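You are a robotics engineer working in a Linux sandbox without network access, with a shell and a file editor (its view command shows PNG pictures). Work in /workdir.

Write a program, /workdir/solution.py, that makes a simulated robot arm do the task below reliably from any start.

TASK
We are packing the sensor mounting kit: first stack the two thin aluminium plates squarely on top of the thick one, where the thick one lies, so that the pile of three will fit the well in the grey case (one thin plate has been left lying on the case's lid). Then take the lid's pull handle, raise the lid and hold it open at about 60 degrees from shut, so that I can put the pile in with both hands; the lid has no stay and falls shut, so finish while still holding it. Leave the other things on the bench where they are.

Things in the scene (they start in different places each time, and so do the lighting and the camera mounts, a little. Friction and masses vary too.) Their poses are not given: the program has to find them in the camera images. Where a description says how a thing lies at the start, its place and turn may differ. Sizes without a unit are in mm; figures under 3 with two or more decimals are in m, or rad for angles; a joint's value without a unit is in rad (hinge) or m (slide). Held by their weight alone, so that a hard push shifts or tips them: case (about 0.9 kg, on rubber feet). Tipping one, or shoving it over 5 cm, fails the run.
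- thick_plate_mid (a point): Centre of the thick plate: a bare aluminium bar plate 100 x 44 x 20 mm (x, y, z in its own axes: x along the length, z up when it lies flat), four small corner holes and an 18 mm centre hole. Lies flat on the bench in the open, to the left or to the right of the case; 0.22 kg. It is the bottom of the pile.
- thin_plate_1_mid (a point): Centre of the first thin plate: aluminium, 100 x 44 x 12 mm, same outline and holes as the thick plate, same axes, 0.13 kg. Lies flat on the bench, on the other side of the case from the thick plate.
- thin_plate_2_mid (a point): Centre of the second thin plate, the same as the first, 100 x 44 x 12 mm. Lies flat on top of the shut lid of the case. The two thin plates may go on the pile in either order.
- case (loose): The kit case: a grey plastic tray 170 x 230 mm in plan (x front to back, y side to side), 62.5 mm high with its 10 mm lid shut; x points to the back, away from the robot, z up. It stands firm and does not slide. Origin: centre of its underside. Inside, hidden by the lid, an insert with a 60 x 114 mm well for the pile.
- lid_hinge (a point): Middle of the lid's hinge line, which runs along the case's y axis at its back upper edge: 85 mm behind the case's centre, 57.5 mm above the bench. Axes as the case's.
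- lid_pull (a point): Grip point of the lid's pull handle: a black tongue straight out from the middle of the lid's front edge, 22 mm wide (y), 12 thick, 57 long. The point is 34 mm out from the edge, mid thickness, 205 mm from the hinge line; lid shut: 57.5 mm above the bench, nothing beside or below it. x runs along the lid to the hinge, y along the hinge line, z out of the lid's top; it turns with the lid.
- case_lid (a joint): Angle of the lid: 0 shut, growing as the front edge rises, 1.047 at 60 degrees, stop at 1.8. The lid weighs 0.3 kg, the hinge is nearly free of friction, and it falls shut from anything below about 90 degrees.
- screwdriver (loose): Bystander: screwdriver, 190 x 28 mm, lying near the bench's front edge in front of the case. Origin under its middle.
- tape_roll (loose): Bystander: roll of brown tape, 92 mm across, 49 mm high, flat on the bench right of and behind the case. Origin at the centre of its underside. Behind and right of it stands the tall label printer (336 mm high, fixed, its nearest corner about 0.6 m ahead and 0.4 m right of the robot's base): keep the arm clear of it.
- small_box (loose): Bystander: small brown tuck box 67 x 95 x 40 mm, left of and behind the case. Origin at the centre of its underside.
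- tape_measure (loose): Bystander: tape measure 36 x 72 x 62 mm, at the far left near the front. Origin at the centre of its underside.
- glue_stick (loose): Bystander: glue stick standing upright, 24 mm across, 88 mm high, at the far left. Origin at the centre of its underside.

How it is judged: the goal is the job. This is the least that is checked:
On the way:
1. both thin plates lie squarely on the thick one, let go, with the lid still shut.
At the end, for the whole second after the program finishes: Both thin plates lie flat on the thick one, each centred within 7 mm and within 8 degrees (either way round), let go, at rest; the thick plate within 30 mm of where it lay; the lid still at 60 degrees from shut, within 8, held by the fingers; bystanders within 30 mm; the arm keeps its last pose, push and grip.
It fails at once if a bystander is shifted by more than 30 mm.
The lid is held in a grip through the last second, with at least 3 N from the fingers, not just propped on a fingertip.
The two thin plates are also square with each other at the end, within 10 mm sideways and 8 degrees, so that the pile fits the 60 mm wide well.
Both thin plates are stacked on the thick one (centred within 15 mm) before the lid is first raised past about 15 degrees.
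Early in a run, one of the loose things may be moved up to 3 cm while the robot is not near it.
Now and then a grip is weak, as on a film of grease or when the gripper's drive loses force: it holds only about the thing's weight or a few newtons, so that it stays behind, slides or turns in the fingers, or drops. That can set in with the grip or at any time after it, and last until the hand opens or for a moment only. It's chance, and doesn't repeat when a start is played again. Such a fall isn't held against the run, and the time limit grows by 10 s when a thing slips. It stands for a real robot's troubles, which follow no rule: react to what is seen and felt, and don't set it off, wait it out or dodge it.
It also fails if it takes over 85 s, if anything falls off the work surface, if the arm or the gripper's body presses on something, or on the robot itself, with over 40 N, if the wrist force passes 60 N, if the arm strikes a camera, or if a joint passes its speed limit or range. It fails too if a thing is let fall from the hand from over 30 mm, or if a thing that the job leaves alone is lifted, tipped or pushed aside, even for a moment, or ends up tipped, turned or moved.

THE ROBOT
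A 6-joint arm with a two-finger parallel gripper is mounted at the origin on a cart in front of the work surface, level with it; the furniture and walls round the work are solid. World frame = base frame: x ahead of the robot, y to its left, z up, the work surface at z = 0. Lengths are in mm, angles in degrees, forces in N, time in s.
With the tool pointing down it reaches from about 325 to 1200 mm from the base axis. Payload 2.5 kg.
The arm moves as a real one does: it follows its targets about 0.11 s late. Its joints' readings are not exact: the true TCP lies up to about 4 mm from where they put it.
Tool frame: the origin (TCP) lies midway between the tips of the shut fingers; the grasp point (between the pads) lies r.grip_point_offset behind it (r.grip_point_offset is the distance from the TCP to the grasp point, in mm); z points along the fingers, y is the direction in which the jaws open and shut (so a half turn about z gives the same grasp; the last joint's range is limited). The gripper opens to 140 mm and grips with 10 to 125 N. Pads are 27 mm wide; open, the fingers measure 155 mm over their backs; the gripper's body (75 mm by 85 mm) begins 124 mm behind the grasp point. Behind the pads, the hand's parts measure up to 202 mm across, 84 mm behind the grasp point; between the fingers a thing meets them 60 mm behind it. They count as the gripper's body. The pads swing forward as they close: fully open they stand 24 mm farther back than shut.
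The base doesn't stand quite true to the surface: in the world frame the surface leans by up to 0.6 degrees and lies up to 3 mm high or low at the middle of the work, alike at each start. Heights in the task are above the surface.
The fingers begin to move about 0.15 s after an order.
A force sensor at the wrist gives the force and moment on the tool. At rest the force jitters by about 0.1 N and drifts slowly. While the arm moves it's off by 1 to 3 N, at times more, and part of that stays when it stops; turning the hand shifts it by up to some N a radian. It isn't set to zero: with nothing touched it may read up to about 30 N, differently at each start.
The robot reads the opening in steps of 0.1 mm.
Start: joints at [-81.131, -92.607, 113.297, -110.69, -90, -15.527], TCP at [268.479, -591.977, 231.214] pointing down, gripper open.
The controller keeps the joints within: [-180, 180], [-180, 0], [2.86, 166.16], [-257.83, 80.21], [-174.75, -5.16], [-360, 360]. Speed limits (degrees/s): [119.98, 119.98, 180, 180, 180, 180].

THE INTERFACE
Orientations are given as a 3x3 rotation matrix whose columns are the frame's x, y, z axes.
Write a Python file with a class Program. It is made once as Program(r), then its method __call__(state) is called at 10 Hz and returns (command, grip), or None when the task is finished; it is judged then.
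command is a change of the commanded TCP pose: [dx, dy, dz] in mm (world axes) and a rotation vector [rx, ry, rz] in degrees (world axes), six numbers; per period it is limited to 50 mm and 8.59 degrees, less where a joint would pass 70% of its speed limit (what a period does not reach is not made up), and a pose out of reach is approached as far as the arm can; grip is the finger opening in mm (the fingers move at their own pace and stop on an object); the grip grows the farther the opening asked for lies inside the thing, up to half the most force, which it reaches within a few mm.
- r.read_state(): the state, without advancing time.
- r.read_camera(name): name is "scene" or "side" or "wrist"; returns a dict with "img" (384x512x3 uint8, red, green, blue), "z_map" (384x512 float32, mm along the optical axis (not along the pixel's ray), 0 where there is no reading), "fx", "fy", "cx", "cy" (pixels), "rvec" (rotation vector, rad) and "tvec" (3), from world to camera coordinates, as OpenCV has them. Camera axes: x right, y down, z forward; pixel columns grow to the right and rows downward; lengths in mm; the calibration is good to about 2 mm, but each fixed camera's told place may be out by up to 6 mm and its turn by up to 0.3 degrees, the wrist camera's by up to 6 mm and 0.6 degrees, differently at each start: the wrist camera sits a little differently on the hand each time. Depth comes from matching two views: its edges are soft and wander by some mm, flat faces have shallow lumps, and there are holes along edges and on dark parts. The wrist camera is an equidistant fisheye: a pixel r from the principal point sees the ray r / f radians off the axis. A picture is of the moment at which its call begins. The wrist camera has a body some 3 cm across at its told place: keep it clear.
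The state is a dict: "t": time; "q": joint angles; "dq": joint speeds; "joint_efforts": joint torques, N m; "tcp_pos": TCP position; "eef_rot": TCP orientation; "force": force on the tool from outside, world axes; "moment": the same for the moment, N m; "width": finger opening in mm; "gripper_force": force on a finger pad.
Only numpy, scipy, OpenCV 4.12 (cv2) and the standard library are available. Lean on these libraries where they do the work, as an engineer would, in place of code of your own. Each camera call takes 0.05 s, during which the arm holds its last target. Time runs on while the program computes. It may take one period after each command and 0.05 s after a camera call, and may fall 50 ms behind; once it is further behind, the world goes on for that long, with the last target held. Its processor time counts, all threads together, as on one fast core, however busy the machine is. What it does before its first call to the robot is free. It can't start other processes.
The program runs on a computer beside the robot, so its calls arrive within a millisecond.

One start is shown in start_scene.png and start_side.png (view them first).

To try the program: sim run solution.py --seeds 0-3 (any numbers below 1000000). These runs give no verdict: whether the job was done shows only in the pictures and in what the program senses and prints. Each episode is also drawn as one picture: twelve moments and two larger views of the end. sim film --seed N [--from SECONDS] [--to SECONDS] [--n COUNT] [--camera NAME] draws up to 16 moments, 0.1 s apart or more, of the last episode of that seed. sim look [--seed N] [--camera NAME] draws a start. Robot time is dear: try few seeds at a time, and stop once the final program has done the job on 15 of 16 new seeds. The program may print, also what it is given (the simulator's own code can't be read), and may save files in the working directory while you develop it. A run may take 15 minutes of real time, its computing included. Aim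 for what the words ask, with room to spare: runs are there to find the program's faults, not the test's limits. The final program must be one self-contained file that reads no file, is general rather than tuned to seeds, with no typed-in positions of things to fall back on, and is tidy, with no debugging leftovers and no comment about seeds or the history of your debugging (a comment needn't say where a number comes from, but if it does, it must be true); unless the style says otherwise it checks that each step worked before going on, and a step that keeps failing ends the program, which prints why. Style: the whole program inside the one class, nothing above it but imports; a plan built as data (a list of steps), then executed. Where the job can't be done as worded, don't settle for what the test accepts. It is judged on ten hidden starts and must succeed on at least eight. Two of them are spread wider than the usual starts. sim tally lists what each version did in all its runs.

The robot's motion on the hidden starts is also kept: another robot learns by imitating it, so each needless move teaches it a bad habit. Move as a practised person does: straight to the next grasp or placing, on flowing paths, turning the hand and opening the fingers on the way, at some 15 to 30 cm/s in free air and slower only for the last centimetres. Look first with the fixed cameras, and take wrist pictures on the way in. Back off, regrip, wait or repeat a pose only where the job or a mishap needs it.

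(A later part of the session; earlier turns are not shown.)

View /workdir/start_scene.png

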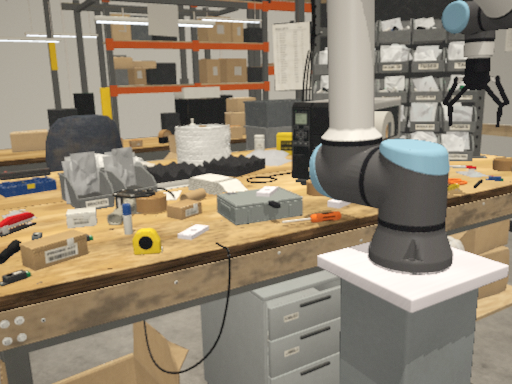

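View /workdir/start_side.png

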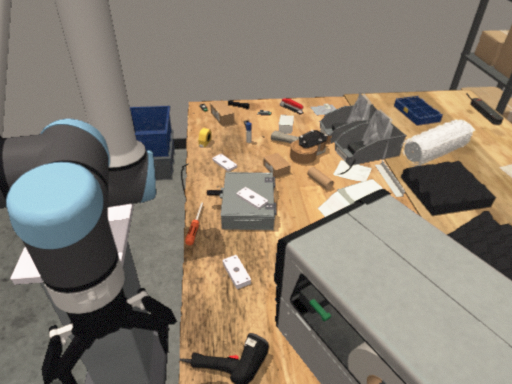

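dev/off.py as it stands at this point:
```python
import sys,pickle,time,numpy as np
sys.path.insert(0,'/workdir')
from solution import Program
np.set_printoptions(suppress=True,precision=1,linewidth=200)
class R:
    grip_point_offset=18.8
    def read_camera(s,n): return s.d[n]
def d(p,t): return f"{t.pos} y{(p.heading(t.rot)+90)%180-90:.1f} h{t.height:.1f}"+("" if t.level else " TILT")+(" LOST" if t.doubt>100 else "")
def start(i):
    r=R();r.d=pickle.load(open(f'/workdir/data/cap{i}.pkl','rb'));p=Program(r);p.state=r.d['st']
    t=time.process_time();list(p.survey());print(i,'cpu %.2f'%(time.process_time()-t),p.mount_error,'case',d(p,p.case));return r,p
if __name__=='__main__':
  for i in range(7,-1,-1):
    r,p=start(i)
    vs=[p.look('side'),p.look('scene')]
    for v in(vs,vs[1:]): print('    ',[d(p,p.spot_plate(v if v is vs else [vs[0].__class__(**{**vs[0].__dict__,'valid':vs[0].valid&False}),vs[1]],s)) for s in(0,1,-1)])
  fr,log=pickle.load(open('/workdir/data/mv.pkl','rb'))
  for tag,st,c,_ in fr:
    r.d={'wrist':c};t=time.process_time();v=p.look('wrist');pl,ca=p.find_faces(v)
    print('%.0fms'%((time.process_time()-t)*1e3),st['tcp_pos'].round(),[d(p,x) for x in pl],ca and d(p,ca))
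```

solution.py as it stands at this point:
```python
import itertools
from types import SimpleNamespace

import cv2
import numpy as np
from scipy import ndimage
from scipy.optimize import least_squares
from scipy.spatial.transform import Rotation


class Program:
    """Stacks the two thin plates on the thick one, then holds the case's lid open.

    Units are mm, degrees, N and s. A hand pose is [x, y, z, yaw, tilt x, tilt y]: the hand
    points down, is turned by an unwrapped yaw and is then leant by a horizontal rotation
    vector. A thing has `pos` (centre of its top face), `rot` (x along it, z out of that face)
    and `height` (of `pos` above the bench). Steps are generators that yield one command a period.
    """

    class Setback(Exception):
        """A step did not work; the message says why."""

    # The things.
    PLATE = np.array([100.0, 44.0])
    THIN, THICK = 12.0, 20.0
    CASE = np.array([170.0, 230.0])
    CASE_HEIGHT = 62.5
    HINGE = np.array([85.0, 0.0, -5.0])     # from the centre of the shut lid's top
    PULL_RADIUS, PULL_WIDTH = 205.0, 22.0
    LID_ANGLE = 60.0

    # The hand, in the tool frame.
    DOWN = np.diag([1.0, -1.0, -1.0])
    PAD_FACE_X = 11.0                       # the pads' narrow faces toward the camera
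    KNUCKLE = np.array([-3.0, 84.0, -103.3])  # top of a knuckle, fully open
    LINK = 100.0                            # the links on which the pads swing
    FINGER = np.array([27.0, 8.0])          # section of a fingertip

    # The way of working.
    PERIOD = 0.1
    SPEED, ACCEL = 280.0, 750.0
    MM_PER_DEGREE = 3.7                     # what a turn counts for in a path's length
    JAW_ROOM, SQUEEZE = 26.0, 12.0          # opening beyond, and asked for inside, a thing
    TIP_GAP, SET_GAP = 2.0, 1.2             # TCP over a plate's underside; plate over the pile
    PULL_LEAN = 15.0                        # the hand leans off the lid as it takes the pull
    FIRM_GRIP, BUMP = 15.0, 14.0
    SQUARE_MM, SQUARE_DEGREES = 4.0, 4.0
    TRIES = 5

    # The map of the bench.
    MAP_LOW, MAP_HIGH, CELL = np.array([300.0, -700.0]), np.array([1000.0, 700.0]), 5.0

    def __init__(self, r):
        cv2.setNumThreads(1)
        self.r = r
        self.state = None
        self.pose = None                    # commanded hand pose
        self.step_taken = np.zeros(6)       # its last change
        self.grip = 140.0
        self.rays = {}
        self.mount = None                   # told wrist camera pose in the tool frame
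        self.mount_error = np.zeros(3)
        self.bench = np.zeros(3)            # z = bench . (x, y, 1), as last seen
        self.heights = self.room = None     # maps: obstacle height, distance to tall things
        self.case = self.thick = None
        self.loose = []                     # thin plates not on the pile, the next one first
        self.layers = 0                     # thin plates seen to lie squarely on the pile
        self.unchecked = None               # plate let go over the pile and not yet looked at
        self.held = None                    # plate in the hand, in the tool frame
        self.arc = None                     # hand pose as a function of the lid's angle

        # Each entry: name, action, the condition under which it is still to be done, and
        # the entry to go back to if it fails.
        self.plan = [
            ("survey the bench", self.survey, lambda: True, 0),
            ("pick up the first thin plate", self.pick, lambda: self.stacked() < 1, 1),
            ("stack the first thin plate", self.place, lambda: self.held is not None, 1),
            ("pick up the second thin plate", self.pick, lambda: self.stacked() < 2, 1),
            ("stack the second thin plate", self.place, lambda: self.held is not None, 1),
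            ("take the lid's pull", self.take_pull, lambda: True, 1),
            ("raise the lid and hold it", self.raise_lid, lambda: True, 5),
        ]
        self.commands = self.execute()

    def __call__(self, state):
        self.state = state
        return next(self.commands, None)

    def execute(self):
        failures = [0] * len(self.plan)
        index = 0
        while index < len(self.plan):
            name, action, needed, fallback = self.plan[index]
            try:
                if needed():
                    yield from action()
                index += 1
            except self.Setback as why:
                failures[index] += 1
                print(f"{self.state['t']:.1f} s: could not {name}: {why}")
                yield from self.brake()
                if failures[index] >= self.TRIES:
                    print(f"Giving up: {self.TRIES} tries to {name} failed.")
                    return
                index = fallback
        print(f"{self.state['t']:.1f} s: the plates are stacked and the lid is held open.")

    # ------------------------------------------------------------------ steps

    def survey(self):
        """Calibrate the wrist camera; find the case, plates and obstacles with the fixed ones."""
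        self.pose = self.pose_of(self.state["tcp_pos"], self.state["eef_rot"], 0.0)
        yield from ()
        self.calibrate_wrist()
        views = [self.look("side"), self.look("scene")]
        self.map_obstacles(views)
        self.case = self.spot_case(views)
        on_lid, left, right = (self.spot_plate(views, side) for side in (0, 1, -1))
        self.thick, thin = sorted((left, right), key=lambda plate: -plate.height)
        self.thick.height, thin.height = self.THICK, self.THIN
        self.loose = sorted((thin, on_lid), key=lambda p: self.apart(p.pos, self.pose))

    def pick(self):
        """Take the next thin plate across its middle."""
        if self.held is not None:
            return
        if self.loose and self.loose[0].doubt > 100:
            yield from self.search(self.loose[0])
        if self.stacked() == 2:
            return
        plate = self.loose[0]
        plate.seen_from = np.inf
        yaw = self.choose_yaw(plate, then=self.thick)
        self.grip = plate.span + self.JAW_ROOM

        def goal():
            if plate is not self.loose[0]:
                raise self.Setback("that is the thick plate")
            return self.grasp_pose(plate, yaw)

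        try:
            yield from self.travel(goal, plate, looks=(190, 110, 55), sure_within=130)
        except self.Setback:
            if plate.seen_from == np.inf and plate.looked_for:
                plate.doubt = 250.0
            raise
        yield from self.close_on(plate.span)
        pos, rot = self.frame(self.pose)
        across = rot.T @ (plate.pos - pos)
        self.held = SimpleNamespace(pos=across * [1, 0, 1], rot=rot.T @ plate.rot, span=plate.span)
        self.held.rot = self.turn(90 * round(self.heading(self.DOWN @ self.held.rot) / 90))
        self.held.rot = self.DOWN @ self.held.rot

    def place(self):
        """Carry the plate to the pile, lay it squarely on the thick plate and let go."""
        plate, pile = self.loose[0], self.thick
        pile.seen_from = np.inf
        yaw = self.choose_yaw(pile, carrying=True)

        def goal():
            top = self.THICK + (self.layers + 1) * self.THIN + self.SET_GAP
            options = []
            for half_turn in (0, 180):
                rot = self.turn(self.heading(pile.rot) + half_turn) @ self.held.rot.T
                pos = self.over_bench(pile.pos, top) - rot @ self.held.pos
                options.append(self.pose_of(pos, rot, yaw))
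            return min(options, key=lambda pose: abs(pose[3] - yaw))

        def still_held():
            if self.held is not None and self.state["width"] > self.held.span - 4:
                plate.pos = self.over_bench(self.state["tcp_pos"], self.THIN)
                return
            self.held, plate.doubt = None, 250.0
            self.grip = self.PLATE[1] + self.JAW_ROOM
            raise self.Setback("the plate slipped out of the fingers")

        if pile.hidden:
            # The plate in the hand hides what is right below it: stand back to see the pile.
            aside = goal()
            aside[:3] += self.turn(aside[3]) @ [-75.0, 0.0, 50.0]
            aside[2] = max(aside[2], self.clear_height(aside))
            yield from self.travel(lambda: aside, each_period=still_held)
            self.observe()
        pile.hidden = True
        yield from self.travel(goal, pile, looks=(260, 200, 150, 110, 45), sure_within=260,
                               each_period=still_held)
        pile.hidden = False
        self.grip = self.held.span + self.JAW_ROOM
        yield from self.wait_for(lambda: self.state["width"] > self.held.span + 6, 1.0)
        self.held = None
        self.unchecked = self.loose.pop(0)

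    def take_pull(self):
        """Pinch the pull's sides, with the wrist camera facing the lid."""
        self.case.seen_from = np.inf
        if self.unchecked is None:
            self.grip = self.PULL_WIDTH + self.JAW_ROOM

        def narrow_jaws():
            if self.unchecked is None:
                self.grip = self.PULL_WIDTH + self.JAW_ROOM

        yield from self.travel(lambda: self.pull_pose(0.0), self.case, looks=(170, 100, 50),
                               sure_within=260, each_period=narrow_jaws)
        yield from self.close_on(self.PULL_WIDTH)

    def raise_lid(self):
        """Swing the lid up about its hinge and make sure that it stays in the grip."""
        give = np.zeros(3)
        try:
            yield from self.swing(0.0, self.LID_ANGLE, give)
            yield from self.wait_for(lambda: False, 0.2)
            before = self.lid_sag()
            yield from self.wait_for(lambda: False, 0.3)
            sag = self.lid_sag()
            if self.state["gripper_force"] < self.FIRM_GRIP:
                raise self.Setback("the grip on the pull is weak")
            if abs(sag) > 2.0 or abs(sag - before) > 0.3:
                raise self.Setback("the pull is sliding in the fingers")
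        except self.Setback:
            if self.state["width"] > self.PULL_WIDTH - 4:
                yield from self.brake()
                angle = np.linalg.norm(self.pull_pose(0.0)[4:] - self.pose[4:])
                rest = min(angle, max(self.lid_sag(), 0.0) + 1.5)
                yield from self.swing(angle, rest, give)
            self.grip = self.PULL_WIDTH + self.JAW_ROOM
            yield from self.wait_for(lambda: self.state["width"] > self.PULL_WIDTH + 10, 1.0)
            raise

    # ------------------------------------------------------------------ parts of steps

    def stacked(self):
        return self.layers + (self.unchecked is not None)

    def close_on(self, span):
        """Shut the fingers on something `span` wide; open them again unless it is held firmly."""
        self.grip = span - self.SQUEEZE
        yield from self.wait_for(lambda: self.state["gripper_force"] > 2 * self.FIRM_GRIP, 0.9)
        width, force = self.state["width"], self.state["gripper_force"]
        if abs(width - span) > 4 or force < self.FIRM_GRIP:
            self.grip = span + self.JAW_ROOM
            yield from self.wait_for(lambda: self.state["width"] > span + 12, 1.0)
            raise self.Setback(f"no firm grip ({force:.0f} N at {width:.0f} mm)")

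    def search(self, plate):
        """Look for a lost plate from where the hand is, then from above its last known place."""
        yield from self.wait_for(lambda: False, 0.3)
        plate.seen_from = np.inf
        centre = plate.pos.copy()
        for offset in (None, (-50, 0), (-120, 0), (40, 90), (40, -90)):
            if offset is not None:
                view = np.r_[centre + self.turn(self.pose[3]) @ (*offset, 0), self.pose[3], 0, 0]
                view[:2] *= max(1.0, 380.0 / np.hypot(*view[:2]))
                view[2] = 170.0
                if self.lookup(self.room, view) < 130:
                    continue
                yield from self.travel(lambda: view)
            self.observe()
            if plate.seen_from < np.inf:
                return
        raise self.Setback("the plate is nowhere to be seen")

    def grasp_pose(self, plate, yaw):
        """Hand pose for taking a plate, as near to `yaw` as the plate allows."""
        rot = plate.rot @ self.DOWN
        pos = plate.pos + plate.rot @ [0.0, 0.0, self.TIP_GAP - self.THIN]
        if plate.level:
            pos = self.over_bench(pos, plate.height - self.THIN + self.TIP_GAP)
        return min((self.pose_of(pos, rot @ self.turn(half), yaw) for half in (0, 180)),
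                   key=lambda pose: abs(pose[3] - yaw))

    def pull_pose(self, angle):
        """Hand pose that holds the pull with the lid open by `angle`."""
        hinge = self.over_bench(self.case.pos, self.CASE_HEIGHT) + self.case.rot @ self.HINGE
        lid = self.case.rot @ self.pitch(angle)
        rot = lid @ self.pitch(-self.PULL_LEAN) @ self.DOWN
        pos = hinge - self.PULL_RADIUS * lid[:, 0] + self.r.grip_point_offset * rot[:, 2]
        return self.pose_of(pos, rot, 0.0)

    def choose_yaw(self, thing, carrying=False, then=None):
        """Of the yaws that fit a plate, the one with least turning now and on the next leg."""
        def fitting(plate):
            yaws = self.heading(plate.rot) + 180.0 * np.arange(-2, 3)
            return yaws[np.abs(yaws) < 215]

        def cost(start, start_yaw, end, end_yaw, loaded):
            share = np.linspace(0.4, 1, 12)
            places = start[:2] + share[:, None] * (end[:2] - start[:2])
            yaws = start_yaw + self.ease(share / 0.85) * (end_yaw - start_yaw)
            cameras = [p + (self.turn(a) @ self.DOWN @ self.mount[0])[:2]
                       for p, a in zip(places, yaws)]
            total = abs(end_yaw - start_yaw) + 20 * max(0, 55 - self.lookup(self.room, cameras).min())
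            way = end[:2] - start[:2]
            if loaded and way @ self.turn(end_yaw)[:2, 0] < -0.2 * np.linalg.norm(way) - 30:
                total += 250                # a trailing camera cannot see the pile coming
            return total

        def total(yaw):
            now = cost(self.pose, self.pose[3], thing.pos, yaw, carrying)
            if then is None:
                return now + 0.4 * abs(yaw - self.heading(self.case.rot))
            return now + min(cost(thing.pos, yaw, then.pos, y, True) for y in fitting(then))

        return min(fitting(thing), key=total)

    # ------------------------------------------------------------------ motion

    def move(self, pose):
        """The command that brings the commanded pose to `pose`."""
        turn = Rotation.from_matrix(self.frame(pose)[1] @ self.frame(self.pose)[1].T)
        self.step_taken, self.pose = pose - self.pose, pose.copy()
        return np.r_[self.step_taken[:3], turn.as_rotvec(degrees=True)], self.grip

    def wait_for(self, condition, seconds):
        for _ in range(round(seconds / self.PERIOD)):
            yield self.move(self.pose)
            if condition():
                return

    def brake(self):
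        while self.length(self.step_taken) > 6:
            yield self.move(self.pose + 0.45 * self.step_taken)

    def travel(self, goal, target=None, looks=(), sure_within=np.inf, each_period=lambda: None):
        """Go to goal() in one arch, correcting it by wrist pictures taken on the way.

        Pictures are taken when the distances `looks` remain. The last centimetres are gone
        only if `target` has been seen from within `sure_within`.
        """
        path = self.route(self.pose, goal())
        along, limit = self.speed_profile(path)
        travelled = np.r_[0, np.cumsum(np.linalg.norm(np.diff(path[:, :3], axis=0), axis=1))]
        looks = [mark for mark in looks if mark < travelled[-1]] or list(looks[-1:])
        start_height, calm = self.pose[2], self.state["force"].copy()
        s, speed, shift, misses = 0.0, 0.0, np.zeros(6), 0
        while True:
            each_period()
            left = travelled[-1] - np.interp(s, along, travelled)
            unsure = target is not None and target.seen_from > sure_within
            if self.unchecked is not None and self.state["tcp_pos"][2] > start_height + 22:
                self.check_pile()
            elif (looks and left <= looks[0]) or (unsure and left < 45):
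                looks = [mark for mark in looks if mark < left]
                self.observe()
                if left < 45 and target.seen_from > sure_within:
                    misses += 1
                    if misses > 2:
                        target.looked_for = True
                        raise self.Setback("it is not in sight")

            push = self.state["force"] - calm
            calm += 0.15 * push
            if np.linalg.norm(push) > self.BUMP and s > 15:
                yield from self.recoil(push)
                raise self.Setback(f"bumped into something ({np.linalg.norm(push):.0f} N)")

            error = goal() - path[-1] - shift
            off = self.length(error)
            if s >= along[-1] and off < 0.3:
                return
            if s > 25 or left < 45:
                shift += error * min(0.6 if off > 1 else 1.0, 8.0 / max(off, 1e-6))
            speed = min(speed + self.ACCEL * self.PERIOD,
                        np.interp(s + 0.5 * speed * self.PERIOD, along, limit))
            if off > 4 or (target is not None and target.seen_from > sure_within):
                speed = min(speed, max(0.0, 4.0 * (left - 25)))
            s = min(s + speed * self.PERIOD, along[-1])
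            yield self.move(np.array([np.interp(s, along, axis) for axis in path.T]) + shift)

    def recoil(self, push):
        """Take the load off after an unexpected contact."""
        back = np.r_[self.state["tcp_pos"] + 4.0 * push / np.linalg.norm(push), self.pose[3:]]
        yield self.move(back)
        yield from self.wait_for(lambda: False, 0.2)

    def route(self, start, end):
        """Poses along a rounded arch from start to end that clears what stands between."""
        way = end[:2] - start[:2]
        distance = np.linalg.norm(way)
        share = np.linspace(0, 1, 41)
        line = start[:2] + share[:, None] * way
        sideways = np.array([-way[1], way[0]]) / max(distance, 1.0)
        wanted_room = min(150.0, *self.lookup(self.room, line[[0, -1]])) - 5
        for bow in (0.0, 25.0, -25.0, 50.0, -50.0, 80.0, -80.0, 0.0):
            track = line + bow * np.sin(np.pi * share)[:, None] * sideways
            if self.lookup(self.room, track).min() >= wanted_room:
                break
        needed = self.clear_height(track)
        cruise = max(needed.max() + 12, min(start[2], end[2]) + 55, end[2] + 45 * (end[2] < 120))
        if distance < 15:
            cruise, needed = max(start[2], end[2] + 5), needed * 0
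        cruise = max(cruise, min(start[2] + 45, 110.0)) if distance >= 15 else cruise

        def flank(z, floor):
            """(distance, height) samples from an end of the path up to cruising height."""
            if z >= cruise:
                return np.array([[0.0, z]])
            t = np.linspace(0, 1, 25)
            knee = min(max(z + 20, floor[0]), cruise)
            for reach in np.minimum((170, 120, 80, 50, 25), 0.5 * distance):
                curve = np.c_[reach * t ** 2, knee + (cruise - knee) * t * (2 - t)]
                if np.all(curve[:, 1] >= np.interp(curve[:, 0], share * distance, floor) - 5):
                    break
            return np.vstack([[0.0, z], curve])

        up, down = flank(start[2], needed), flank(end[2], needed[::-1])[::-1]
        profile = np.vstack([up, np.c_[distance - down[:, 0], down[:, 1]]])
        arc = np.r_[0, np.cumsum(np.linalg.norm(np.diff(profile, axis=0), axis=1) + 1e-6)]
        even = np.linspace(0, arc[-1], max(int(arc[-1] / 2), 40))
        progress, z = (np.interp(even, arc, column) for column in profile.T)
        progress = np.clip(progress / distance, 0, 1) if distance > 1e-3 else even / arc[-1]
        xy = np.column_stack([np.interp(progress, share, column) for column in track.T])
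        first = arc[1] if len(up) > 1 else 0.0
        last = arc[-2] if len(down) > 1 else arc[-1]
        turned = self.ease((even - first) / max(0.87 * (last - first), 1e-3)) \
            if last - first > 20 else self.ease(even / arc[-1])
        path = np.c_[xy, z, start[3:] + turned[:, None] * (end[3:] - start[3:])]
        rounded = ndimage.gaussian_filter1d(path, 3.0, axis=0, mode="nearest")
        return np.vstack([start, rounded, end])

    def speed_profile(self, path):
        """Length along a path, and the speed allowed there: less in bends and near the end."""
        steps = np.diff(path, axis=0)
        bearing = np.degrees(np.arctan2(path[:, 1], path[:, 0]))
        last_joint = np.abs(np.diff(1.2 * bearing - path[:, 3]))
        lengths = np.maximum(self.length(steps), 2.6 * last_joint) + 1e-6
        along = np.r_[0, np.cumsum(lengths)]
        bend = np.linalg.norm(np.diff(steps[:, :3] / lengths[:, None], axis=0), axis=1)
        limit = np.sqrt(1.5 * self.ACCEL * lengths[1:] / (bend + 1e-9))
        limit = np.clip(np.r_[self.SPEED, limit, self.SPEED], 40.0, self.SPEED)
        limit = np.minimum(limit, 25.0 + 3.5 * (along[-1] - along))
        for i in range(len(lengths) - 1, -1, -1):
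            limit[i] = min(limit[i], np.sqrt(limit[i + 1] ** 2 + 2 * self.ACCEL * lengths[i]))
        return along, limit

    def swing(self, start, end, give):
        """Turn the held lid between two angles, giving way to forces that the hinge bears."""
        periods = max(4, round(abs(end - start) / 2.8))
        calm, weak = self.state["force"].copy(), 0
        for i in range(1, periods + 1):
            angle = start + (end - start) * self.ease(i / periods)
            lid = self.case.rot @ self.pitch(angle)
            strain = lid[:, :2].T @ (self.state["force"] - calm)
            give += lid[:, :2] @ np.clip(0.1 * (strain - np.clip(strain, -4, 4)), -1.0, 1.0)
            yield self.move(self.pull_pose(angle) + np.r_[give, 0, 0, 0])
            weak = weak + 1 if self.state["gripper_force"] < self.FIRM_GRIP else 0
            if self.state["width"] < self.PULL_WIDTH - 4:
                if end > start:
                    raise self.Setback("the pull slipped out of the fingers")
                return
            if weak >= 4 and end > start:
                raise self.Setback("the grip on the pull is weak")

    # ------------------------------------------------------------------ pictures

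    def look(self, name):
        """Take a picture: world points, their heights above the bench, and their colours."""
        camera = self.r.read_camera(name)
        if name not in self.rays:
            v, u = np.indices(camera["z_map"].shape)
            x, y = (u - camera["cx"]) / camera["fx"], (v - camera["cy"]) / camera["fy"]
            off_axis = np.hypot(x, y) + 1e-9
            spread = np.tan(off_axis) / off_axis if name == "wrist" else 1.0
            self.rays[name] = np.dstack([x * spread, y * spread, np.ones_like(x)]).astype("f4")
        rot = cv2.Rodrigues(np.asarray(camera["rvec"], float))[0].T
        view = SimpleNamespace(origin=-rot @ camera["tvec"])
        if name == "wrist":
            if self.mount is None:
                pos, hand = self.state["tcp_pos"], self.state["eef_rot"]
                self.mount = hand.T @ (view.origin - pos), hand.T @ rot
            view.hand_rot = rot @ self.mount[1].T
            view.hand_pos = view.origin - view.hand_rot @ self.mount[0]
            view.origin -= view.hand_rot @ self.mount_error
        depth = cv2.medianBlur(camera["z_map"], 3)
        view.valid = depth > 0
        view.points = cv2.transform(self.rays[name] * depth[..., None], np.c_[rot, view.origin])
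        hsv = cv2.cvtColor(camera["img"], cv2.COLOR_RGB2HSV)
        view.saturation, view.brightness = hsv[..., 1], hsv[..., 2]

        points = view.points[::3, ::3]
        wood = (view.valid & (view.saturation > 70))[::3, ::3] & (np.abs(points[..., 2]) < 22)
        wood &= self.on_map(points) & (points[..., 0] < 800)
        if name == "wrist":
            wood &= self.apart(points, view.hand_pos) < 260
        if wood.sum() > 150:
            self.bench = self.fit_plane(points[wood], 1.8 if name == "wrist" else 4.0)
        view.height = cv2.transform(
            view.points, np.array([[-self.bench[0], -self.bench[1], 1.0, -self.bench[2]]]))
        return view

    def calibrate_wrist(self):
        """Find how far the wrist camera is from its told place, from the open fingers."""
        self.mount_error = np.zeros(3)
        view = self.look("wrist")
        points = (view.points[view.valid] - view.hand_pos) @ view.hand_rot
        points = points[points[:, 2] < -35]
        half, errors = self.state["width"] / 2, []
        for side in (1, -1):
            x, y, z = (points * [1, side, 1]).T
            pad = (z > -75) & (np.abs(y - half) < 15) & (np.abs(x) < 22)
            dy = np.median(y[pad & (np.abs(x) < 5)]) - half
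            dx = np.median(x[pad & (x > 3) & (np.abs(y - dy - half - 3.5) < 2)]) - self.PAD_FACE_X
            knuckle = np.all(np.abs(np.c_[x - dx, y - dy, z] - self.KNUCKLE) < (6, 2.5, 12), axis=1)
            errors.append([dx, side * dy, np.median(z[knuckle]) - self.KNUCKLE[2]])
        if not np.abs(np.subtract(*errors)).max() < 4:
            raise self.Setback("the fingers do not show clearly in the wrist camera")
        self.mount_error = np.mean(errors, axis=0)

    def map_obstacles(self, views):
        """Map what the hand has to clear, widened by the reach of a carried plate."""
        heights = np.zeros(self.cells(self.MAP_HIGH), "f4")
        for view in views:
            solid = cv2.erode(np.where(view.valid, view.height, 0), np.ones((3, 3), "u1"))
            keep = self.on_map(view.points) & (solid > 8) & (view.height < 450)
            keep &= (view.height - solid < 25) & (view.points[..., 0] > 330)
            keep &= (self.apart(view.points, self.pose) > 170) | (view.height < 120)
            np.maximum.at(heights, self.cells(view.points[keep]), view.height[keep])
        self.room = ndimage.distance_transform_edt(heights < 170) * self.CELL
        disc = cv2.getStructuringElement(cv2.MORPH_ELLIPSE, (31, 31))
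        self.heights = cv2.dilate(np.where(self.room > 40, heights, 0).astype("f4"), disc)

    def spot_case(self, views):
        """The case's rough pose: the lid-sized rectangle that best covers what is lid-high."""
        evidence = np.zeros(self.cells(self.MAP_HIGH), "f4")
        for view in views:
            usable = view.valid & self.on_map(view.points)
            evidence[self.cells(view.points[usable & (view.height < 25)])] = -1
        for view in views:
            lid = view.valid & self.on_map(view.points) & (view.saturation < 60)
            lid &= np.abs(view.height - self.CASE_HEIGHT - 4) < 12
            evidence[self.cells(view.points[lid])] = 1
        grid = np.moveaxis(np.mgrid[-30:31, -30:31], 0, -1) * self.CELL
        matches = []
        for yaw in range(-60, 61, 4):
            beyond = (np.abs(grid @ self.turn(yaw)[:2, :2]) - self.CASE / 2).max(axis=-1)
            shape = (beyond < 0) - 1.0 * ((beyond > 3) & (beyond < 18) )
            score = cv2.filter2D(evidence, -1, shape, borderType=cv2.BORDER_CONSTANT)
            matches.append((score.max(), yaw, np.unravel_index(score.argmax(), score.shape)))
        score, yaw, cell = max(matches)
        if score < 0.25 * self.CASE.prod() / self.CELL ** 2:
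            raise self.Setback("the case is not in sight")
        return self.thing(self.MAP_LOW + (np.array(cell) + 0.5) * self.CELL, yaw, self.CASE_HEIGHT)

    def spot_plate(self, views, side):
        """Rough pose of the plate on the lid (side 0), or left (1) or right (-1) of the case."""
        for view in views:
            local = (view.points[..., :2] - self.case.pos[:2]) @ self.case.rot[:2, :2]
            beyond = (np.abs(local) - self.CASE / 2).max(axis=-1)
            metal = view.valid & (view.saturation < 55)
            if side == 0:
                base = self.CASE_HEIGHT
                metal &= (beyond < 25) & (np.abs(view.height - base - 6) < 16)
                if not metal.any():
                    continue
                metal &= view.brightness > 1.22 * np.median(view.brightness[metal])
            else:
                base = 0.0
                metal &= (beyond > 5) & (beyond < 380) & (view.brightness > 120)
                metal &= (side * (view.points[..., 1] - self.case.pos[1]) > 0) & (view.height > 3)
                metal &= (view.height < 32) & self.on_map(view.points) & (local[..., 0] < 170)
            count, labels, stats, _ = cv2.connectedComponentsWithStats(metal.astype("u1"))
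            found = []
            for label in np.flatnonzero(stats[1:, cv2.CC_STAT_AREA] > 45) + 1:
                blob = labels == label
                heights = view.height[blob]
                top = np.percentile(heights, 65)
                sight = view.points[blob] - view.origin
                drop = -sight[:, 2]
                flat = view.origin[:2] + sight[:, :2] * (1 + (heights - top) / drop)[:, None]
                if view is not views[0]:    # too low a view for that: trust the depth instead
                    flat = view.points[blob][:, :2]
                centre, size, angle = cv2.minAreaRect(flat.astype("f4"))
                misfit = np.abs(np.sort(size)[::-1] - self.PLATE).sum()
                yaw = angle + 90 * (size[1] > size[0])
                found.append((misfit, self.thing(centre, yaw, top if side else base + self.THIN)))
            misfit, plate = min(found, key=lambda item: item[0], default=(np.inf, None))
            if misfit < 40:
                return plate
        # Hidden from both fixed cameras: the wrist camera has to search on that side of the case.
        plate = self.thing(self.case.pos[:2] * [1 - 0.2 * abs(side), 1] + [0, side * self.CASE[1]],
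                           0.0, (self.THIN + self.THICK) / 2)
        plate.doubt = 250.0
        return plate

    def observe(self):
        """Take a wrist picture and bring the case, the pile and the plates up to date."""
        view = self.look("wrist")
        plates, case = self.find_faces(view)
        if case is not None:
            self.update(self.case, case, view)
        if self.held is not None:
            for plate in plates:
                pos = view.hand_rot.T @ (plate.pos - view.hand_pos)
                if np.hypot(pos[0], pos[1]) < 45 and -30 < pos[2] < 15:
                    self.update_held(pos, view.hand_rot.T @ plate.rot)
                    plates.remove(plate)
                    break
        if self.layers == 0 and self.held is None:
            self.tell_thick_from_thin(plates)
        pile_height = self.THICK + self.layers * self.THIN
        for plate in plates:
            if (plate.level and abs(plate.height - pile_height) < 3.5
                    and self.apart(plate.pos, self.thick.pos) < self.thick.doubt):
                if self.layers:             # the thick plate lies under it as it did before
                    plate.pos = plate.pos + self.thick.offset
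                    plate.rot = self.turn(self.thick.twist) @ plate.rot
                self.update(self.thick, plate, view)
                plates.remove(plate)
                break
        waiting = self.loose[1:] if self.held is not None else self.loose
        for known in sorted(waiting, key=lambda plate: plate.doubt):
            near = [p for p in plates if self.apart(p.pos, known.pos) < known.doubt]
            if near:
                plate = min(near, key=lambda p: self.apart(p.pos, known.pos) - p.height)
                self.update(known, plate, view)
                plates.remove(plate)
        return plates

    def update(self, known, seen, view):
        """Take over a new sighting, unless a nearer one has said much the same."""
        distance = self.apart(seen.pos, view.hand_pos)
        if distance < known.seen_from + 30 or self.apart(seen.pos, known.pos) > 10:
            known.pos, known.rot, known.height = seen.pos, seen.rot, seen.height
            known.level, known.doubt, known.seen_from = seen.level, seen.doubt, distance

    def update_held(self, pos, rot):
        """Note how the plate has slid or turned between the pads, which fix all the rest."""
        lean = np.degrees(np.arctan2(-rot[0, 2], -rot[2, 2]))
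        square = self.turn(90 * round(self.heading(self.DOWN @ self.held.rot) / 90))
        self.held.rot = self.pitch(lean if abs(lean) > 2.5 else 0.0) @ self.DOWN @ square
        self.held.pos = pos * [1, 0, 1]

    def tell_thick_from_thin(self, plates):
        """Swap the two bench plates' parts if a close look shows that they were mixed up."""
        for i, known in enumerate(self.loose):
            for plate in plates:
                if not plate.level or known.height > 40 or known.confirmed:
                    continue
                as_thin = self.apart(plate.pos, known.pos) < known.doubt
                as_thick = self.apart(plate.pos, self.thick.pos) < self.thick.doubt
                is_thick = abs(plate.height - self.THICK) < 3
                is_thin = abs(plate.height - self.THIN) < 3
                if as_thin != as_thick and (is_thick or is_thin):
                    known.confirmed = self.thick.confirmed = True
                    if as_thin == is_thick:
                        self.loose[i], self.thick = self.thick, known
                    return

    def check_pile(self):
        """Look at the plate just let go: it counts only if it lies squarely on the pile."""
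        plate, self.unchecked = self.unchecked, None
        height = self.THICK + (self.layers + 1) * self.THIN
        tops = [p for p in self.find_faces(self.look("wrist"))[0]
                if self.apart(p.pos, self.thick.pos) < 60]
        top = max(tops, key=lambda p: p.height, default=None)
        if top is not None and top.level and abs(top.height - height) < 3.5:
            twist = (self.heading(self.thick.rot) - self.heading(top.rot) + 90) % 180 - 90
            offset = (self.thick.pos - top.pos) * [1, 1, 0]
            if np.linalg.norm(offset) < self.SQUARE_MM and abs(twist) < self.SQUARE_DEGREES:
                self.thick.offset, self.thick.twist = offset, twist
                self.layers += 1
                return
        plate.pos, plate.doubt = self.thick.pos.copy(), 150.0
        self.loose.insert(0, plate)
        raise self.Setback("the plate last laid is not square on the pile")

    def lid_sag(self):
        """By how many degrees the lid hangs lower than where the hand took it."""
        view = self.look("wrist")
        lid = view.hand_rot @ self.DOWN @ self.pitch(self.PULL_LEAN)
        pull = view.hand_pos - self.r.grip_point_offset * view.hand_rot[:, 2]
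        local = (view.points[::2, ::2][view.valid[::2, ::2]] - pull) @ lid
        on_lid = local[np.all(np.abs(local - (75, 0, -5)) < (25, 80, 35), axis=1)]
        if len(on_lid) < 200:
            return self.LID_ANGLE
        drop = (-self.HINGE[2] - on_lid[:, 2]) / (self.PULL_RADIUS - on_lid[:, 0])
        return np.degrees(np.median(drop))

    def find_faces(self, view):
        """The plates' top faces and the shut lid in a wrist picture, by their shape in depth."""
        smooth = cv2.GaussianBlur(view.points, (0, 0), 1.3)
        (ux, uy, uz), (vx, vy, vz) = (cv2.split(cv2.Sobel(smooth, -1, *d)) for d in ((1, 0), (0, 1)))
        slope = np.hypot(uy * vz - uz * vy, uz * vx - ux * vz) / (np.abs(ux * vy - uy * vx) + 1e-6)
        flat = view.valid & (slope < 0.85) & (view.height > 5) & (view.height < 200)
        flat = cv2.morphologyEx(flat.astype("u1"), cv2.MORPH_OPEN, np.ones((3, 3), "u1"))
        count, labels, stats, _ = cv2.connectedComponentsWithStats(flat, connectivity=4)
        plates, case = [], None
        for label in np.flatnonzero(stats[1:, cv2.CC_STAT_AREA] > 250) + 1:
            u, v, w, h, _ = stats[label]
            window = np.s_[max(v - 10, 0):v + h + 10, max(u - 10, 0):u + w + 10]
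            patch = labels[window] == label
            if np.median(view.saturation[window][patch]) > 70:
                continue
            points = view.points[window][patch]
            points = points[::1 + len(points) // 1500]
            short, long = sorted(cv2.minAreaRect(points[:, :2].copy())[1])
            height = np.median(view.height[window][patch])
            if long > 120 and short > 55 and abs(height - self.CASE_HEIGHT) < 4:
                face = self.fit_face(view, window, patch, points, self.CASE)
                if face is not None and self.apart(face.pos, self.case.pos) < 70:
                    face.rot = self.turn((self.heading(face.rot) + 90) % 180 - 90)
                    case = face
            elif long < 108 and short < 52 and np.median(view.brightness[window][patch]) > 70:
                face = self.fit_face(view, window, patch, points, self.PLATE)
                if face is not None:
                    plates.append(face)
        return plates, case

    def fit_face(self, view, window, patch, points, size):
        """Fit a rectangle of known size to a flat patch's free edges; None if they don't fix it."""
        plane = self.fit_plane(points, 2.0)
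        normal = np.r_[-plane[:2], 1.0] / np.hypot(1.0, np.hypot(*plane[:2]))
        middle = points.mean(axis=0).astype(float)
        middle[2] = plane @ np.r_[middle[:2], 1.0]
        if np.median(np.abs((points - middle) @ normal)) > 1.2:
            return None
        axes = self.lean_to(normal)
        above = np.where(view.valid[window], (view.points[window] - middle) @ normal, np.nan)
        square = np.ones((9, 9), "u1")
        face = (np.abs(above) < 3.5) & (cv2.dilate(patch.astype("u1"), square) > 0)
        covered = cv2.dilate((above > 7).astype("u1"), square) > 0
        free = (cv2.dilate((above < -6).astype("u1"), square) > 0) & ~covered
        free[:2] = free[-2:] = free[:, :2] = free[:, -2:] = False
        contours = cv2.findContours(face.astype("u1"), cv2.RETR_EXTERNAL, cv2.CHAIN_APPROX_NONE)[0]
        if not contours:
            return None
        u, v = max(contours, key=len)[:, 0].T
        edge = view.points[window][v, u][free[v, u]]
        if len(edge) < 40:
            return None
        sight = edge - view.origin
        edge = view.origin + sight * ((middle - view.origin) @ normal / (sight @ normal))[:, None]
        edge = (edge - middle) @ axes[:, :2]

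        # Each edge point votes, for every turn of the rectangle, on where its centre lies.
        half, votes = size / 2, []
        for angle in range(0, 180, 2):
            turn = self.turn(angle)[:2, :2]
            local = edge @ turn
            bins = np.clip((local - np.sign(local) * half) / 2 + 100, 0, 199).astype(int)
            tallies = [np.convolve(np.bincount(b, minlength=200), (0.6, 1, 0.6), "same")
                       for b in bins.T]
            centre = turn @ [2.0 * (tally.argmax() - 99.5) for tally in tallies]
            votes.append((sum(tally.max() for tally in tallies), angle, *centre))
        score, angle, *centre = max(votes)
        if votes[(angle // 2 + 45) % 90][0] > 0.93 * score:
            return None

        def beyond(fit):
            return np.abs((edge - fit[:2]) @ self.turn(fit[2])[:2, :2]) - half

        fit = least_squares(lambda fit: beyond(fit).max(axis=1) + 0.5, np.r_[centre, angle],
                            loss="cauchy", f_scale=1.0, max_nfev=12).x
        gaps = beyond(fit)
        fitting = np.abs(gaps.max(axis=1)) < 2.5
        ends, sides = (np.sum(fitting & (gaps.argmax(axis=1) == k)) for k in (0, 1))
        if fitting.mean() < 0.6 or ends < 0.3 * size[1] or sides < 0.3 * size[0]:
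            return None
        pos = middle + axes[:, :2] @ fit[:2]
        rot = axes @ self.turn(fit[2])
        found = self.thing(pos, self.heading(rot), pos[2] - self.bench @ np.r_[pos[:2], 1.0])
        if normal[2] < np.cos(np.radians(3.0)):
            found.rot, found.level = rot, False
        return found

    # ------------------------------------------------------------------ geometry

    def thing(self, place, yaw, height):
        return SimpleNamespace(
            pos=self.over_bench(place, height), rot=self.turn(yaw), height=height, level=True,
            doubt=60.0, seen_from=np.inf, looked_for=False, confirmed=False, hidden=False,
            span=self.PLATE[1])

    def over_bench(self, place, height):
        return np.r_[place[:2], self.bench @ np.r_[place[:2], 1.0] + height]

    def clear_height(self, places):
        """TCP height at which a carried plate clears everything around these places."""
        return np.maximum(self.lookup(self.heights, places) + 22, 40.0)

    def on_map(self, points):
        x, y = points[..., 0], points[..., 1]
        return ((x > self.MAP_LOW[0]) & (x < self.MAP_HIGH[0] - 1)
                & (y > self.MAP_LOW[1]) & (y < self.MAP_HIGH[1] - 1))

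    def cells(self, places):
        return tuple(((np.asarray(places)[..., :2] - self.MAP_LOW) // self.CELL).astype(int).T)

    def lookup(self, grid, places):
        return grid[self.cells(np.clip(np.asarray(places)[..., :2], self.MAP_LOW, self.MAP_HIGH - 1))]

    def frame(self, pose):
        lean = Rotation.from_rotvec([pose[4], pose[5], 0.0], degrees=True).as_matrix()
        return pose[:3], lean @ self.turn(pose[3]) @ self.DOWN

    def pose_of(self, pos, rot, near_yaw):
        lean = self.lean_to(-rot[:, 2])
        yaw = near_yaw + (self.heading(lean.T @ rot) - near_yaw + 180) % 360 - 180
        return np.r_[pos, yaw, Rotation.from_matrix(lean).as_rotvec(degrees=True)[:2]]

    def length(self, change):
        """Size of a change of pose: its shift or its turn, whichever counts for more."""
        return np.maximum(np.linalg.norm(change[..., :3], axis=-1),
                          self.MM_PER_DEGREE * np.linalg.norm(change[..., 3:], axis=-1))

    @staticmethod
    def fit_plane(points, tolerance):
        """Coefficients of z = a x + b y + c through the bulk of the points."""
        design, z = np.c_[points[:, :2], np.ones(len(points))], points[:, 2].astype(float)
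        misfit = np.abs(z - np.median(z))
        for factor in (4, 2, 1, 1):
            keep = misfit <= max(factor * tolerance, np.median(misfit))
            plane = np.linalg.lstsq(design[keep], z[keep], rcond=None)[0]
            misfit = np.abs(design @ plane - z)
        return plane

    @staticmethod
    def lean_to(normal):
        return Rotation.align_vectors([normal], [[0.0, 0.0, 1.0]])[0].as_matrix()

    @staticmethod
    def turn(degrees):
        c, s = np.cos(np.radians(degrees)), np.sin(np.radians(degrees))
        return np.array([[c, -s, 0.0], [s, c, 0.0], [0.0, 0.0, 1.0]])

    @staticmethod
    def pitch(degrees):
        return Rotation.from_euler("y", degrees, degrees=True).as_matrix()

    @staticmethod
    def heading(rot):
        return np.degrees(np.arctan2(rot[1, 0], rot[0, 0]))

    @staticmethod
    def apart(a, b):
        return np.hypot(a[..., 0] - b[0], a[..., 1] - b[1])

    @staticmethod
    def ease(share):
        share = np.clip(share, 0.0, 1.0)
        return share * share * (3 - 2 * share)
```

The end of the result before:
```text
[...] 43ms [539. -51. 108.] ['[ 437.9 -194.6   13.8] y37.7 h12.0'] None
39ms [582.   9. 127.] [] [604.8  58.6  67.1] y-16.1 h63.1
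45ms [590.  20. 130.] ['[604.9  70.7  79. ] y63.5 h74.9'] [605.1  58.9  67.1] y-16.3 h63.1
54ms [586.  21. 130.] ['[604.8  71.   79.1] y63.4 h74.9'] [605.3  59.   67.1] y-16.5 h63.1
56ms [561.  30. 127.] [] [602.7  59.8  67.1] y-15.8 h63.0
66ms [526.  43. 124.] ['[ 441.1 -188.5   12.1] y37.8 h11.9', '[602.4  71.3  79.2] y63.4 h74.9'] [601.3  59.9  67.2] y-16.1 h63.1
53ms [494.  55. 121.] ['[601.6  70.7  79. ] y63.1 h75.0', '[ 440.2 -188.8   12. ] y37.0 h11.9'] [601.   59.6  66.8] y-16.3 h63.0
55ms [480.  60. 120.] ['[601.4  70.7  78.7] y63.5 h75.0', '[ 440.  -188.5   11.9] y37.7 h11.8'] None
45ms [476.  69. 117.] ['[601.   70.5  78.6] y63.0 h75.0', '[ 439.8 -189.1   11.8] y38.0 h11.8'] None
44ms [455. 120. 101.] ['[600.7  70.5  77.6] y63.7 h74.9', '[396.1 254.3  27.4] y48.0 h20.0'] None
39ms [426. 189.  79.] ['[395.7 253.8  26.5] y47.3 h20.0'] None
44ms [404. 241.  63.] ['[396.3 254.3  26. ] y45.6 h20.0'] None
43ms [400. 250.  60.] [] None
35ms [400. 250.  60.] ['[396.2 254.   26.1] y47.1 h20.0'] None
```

```bash
cd /workdir; cat > dev/ed.py <<'E'
import re
def sub(a,b,f='/workdir/solution.py'):
    s=open(f).read(); assert s.count(a)==1,(s.count(a),a); open(f,'w').write(s.replace(a,b))
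def method(name,new,f='/workdir/solution.py'):
    s=open(f).read()
    m=re.search(r'    def %s\(.*?\n(?=\n    (def |# -|@))'%name,s,re.S); assert m,name
    open(f,'w').write(s[:m.start()]+new.lstrip('\n')+s[m.end():])
E
cat > dev/e1.py <<'E'
from ed import *
method('survey','''
    def survey(self):
        """Calibrate the wrist camera; find the case, plates and obstacles with the fixed ones."""
        if self.pose is None:
            self.pose = self.pose_of(self.state["tcp_pos"], self.state["eef_rot"], 0.0)
        if self.case is None:
            self.calibrate_wrist()
            views = [self.look("scene"), self.look("side")]
            self.map_obstacles(views)
            self.case = self.spot_case(views)
            on_lid, left, right = (self.spot_plate(views[1], side) for side in (0, 1, -1))
            self.thick, thin = sorted((left, right), key=lambda plate: -plate.height)
            self.thick.height, thin.height = self.THICK, self.THIN
            self.loose = sorted((thin, on_lid), key=lambda p: self.apart(p.pos, self.pose))
        if self.thick.doubt > self.NUDGE:
            yield from self.search(self.thick)
''')
sub("self.loose and self.loose[0].doubt > 100:\n            yield from self.search(self.loose[0])\n        if self.stacked() == 2:\n            return\n",
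"self.loose[0].doubt > self.NUDGE:\n            yield from self.search(self.loose[0])\n            if self.count_if_square(self.loose[0]):\n                self.loose.pop(0)\n                return\n")
sub("    TRIES = 5\n","    NUDGE, LOST = 60.0, 250.0               # how far from its last place a thing is looked for\n    TRIES = 5\n")
s=open('/workdir/solution.py').read().replace("doubt = 250.0","doubt = self.LOST").replace("None, 250.0","None, self.LOST").replace("doubt=60.0","doubt=self.NUDGE");open('/workdir/solution.py','w').write(s)
method('spot_plate','''
    def spot_plate(self, view, side):
        """Rough pose of the plate on the lid (side 0), or left (1) or right (-1) of the case."""
        local = (view.points[..., :2] - self.case.pos[:2]) @ self.case.rot[:2, :2]
        beyond = (np.abs(local) - self.CASE / 2).max(axis=-1)
        metal = view.valid & (view.saturation < 55)
        if side == 0:
            metal &= (beyond < 25) & (np.abs(view.height - self.CASE_HEIGHT - 6) < 16)
            if metal.any():
                metal &= view.brightness > 1.22 * np.median(view.brightness[metal])
        else:
            metal &= (beyond > 5) & (beyond < 380) & (local[..., 0] < 200) & (view.brightness > 120)
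            metal &= (view.height > 3) & (view.height < 32) & self.on_map(view.points)
            metal &= side * (view.points[..., 1] - self.case.pos[1]) > 0
        _, labels, stats, _ = cv2.connectedComponentsWithStats(metal.astype("u1"))
        best, least_misfit = None, 35.0
        for label in np.flatnonzero(stats[1:, cv2.CC_STAT_AREA] > 100) + 1:
            blob = labels == label
            heights, sight = view.height[blob], view.points[blob] - view.origin
            top = np.percentile(heights, 65)
            flat = view.origin[:2] + sight[:, :2] * (1 + (top - heights) / sight[:, 2])[:, None]
            centre, size, angle = cv2.minAreaRect(flat.astype("f4"))
            misfit = np.abs(np.sort(size)[::-1] - self.PLATE).sum()
            if misfit < least_misfit and (side == 0 or top < self.THICK + 6):
                best = self.thing(centre, angle + 90 * (size[1] > size[0]),
                                  top if side else self.CASE_HEIGHT + self.THIN)
                least_misfit = misfit
        if best is None:
            # Hidden from this camera: the wrist camera has to search on that side of the case.
            place = self.case.pos[:2] + self.CASE * [-0.6 * abs(side), 1.1 * side]
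            best = self.thing(place, 0.0, self.THIN + 2 if side else self.CASE_HEIGHT + self.THIN)
            best.doubt = self.LOST
        return best
''')
method('check_pile','''
    def check_pile(self):
        """Look at the plate just let go: it counts only if it lies squarely on the pile."""
        plate, self.unchecked = self.unchecked, None
        view = self.look("wrist")
        tops = [p for p in self.find_faces(view)[0] if self.apart(p.pos, self.thick.pos) < 60]
        top = max(tops, key=lambda p: p.height, default=None)
        if top is not None:
            local = (view.points[..., :2] - top.pos[:2]) @ top.rot[:2, :2]
            beyond = (np.abs(local) - self.PLATE / 2).max(axis=-1)
            ledge = (beyond > self.SQUARE_MM) & (beyond < 20) & (view.saturation < 60)
            ledge &= (view.height > self.THICK - 3) & (view.height < top.height - 8)
            showing = cv2.erode(ledge.astype("u1"), np.ones((2, 2), "u1")).sum()
            if showing < 25 and self.count_if_square(top):
                return
        plate.pos, plate.doubt = self.thick.pos.copy(), self.LOST
        self.loose.insert(0, plate)
        raise self.Setback("the plate last laid is not square on the pile")

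    def count_if_square(self, top):
        """Count a plate as the pile's next layer if it lies as one should."""
        twist = (self.heading(self.thick.rot) - self.heading(top.rot) + 90) % 180 - 90
        offset = (self.thick.pos - top.pos) * [1, 1, 0]
        square = (top.level and abs(top.height - self.THICK - (self.layers + 1) * self.THIN) < 3.5
                  and np.linalg.norm(offset) < self.SQUARE_MM and abs(twist) < self.SQUARE_DEGREES)
        if square:
            self.thick.offset, self.thick.twist = offset, twist
            self.layers += 1
        return square
''')
sub("face = self.fit_face(view, window, patch, points, self.CASE)","""yaw = round(self.heading(self.case.rot))
                face = self.fit_face(view, window, patch, points, self.CASE, (yaw - 24, yaw + 24))""")
sub("""                    face.rot = self.turn((self.heading(face.rot) + 90) % 180 - 90)
""","""                    face.rot = self.turn(self.heading(face.rot))
""")
sub("points, self.PLATE)","points, self.PLATE, (0, 180))")
sub("patch, points, size):","patch, points, size, yaws):")
sub("range(0, 180, 2)","range(*yaws, 2)")
sub("if votes[(angle // 2 + 45) % 90][0] > 0.93 * score:","if any(abs(vote[1] - angle) == 90 and vote[0] > 0.93 * score for vote in votes):")
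E
cd dev; python3 e1.py; cd ..
sed -i '/vs=\[p.look/d; s/    for v in(vs.*/    print("    ",[d(p,x) for x in [p.thick]+p.loose])/' dev/off.py
OMP_NUM_THREADS=1 OPENBLAS_NUM_THREADS=1 python3 dev/off.py | tail -14
cat > dev/wrap.txt <<'E'


import pickle, os, time
_P=Program
class _R:
    def __init__(s,r): s.r=r; s.grip_point_offset=r.grip_point_offset; s.frames=[]
    def read_camera(s,n):
        c=s.r.read_camera(n); s.frames.append((n,s.p.state['t'],c)); return c
def _d(p,t): return f"{t.pos.round(1)} y{(p.heading(t.rot)+90)%180-90:.1f} h{t.height:.1f}"+("" if t.level else " TILT%.0f"%np.degrees(np.arccos(t.rot[2,2])))
class Program(_P):
    def __init__(s,r):
        np.set_printoptions(suppress=True,precision=1,linewidth=200)
        s.raw=r; super().__init__(_R(r)); s.r.p=s; s.log=[]; s.txt=[]
        s.plan=[(n,s.wrap(n,a),*rest) for n,a,*rest in s.plan]
    def note(s,x): s.txt.append('%.2f %s'%(s.state['t'],x))
    def wrap(s,n,a):
        def f():
            s.note('== '+n); yield from a()
            if n.startswith('survey'): s.note('err %s case %s thick %s loose %s'%(s.mount_error,_d(s,s.case),_d(s,s.thick),[_d(s,x) for x in s.loose]))
            s.note('   done pose %s w %.1f f %.0f'%(s.pose,s.state['width'],s.state['gripper_force']))
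        return f
    def find_faces(s,v):
        pl,c=super().find_faces(v)
        s.note('  #%d @%s: %s case %s'%(len(s.r.frames)-1,v.hand_pos.round(),[_d(s,x) for x in pl],c and _d(s,c))); return pl,c
    def update_held(s,pos,rot):
        super().update_held(pos,rot); s.note('   held %s n %s'%(pos,(rot[:,2]*57.3)[:2]))
    def count_if_square(s,top):
        k=super().count_if_square(top); m='square %s off %s tw %.1f h %.1f'%(k,(top.pos-s.thick.pos)[:2],(s.heading(s.thick.rot)-s.heading(top.rot)+90)%180-90,top.height); s.note(m); print(m); return k
    def lid_sag(s):
        k=super().lid_sag(); s.note('sag %.2f'%k); s.sag=k; return k
    def __call__(s,st):
        try: out=super().__call__(st)
        except Exception:
            import traceback; traceback.print_exc(file=__import__('sys').stdout); out=None
        s.log.append((st,s.pose.copy(),s.grip))
        if out is None or st['t']>80:
            out=None
            for n in('side','scene','wrist'): s.r.read_camera(n)
            i=len([f for f in os.listdir('/workdir/data') if f.startswith('run') and f.endswith('txt')])
            print('log',i,'sag %.2f'%getattr(s,'sag',99),'grip %.0f'%st['gripper_force'],'lag',np.linalg.norm(st['tcp_pos']-s.pose[:3]).round(1))
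            pickle.dump((s.r.frames,s.log),open('/workdir/data/run%d.pkl'%i,'wb'))
            open('/workdir/data/run%d.txt'%i,'w').write('\n'.join(s.txt)+'\n')
        return out
E
cat > dev/go.sh <<'E'
cd /workdir; cat solution.py dev/wrap.txt > dev/logged.py; sim run dev/logged.py --seeds $1
E
cat > dev/tr.py <<'E'
import pickle,sys,numpy as np
np.set_printoptions(suppress=True,precision=1,linewidth=200)
fr,log=pickle.load(open(f'/workdir/data/run{sys.argv[1]}.pkl','rb'));a,b=map(float,sys.argv[2:4]);f0=log[0][0]['force'];pp=log[0][1]
for st,p,g in log:
    if a<=st['t']<=b: print('%.2f'%st['t'],p,'v%.0f'%(10*np.linalg.norm((p-pp)[:3])),'z%.1f'%st['tcp_pos'][2],'F',st['force']-f0,'g%.0f w%.1f f%.0f'%(g,st['width'],st['gripper_force']))
    pp=p
E
sh dev/go.sh 0; cat data/run0.txt
```

```text
7 cpu 0.18 [ 0.7 -0.9 -1.9] case [577.5  62.5  67.6] y-24.0 h62.5
     ['[ 490.2 -296.7   23.1] y-48.5 h20.0', '[577.3 113.3  79.9] y-28.2 h74.5', '[475.2 367.   17.3] y17.0 h12.0']
seed 0: ran (10.98 s, 0.08 s of it while the program computed)
  peaks (forces smoothed over 0.04 s; joint_speed as a share of its limit): {'wrist_N': 18.26, 'joint_speed': 0.59}
  printed:
    Traceback (most recent call last):
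      File "/workdir/dev/logged.py", line 882, in __call__
        try: out=super().__call__(st)
                 ~~~~~~~~~~~~~~~~^^^^
      File "/workdir/dev/logged.py", line 88, in __call__
        return next(self.commands, None)
      File "/workdir/dev/logged.py", line 97, in execute
        yield from action()
      File "/workdir/dev/logged.py", line 868, in f
        s.note('== '+n); yield from a()
                         ^^^^^^^^^^^^^^
      File "/workdir/dev/logged.py", line 190, in place
        yield from self.travel(goal, pile, looks=(260, 200, 150, 110, 45), sure_within=260,
      File "/workdir/dev/logged.py", line 349, in travel
        self.observe()
        ~~~~~~~~~~~~^^
      File "/workdir/dev/logged.py", line 593, in observe
        plates.remove(plate)
        ~~~~~~~~~~~~~^^^^^^^
    ValueError: The truth value of an array with more than one element is ambiguous. Use a.any() or a.all()
    log 0 sag 99.00 grip 62 lag 28.5
seed 0 drawn, picture: /workdir/pics/film_10_0.png
1 run
0.00 == survey the bench
0.53   #3 @[ 268. -592.  231.]: [] case None
4.78   #4 @[480. 356. 173.]: ['[399.1 258.2  25. ] y46.7 h20.0'] case None
4.78 err [-1.8  2.2 -2.2] case [602.5  57.5  62.5] y-16.0 h62.5 thick [399.1 258.2  25. ] y46.7 h20.0 loose ['[ 435.3 -174.4    9.6] y36.6 h12.0', '[600.5  75.3  74.6] y62.8 h74.5']
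4.78    done pose [479.8 356.  170.  -65.6   0.    0. ] w 140.0 f 0
4.78 == pick up the first thin plate
6.63   #5 @[446. -50. 108.]: ['[ 438.6 -191.6   13.4] y37.6 h11.8'] case [600.4  56.8  66.2] y-16.5 h62.9
6.98   #6 @[ 442. -145.   95.]: ['[ 438.2 -193.1   14.3] y38.0 h12.0'] case [600.2  54.8  66.5] y-16.3 h63.0
7.23   #7 @[ 439. -186.   65.]: ['[ 438.2 -192.8   14.6] y37.7 h12.0'] case None
8.18    done pose [ 438.2 -192.8    4.6   37.7    0.     0. ] w 40.5 f 62
8.18 == stack the first thin plate
9.48   #8 @[419.  30. 100.]: ['[600.6  68.8  77.4] y64.4 h75.0', '[395.8 253.   27. ] y46.7 h19.9', '[419.2  29.7 110. ] y44.3 h105.9'] case [600.1  57.7  65.3] y-16.3 h63.0
9.48    held [ 0.  -0.2 -9.7] n [-0. -0.]
Traceback (most recent call last):
  File "/workdir/dev/off.py", line 14, in <module>
    r,p=start(i)
        ~~~~~^^^
  File "/workdir/dev/off.py", line 11, in start
    t=time.process_time();list(p.survey());print(i,'cpu %.2f'%(time.process_time()-t),p.mount_error,'case',d(p,p.case));return r,p
                          ~~~~^^^^^^^^^^^^
  File "/workdir/solution.py", line 125, in survey
    yield from self.search(self.thick)
  File "/workdir/solution.py", line 266, in search
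    raise self.Setback("the plate is nowhere to be seen")
solution.Program.Setback: the plate is nowhere to be seen
```

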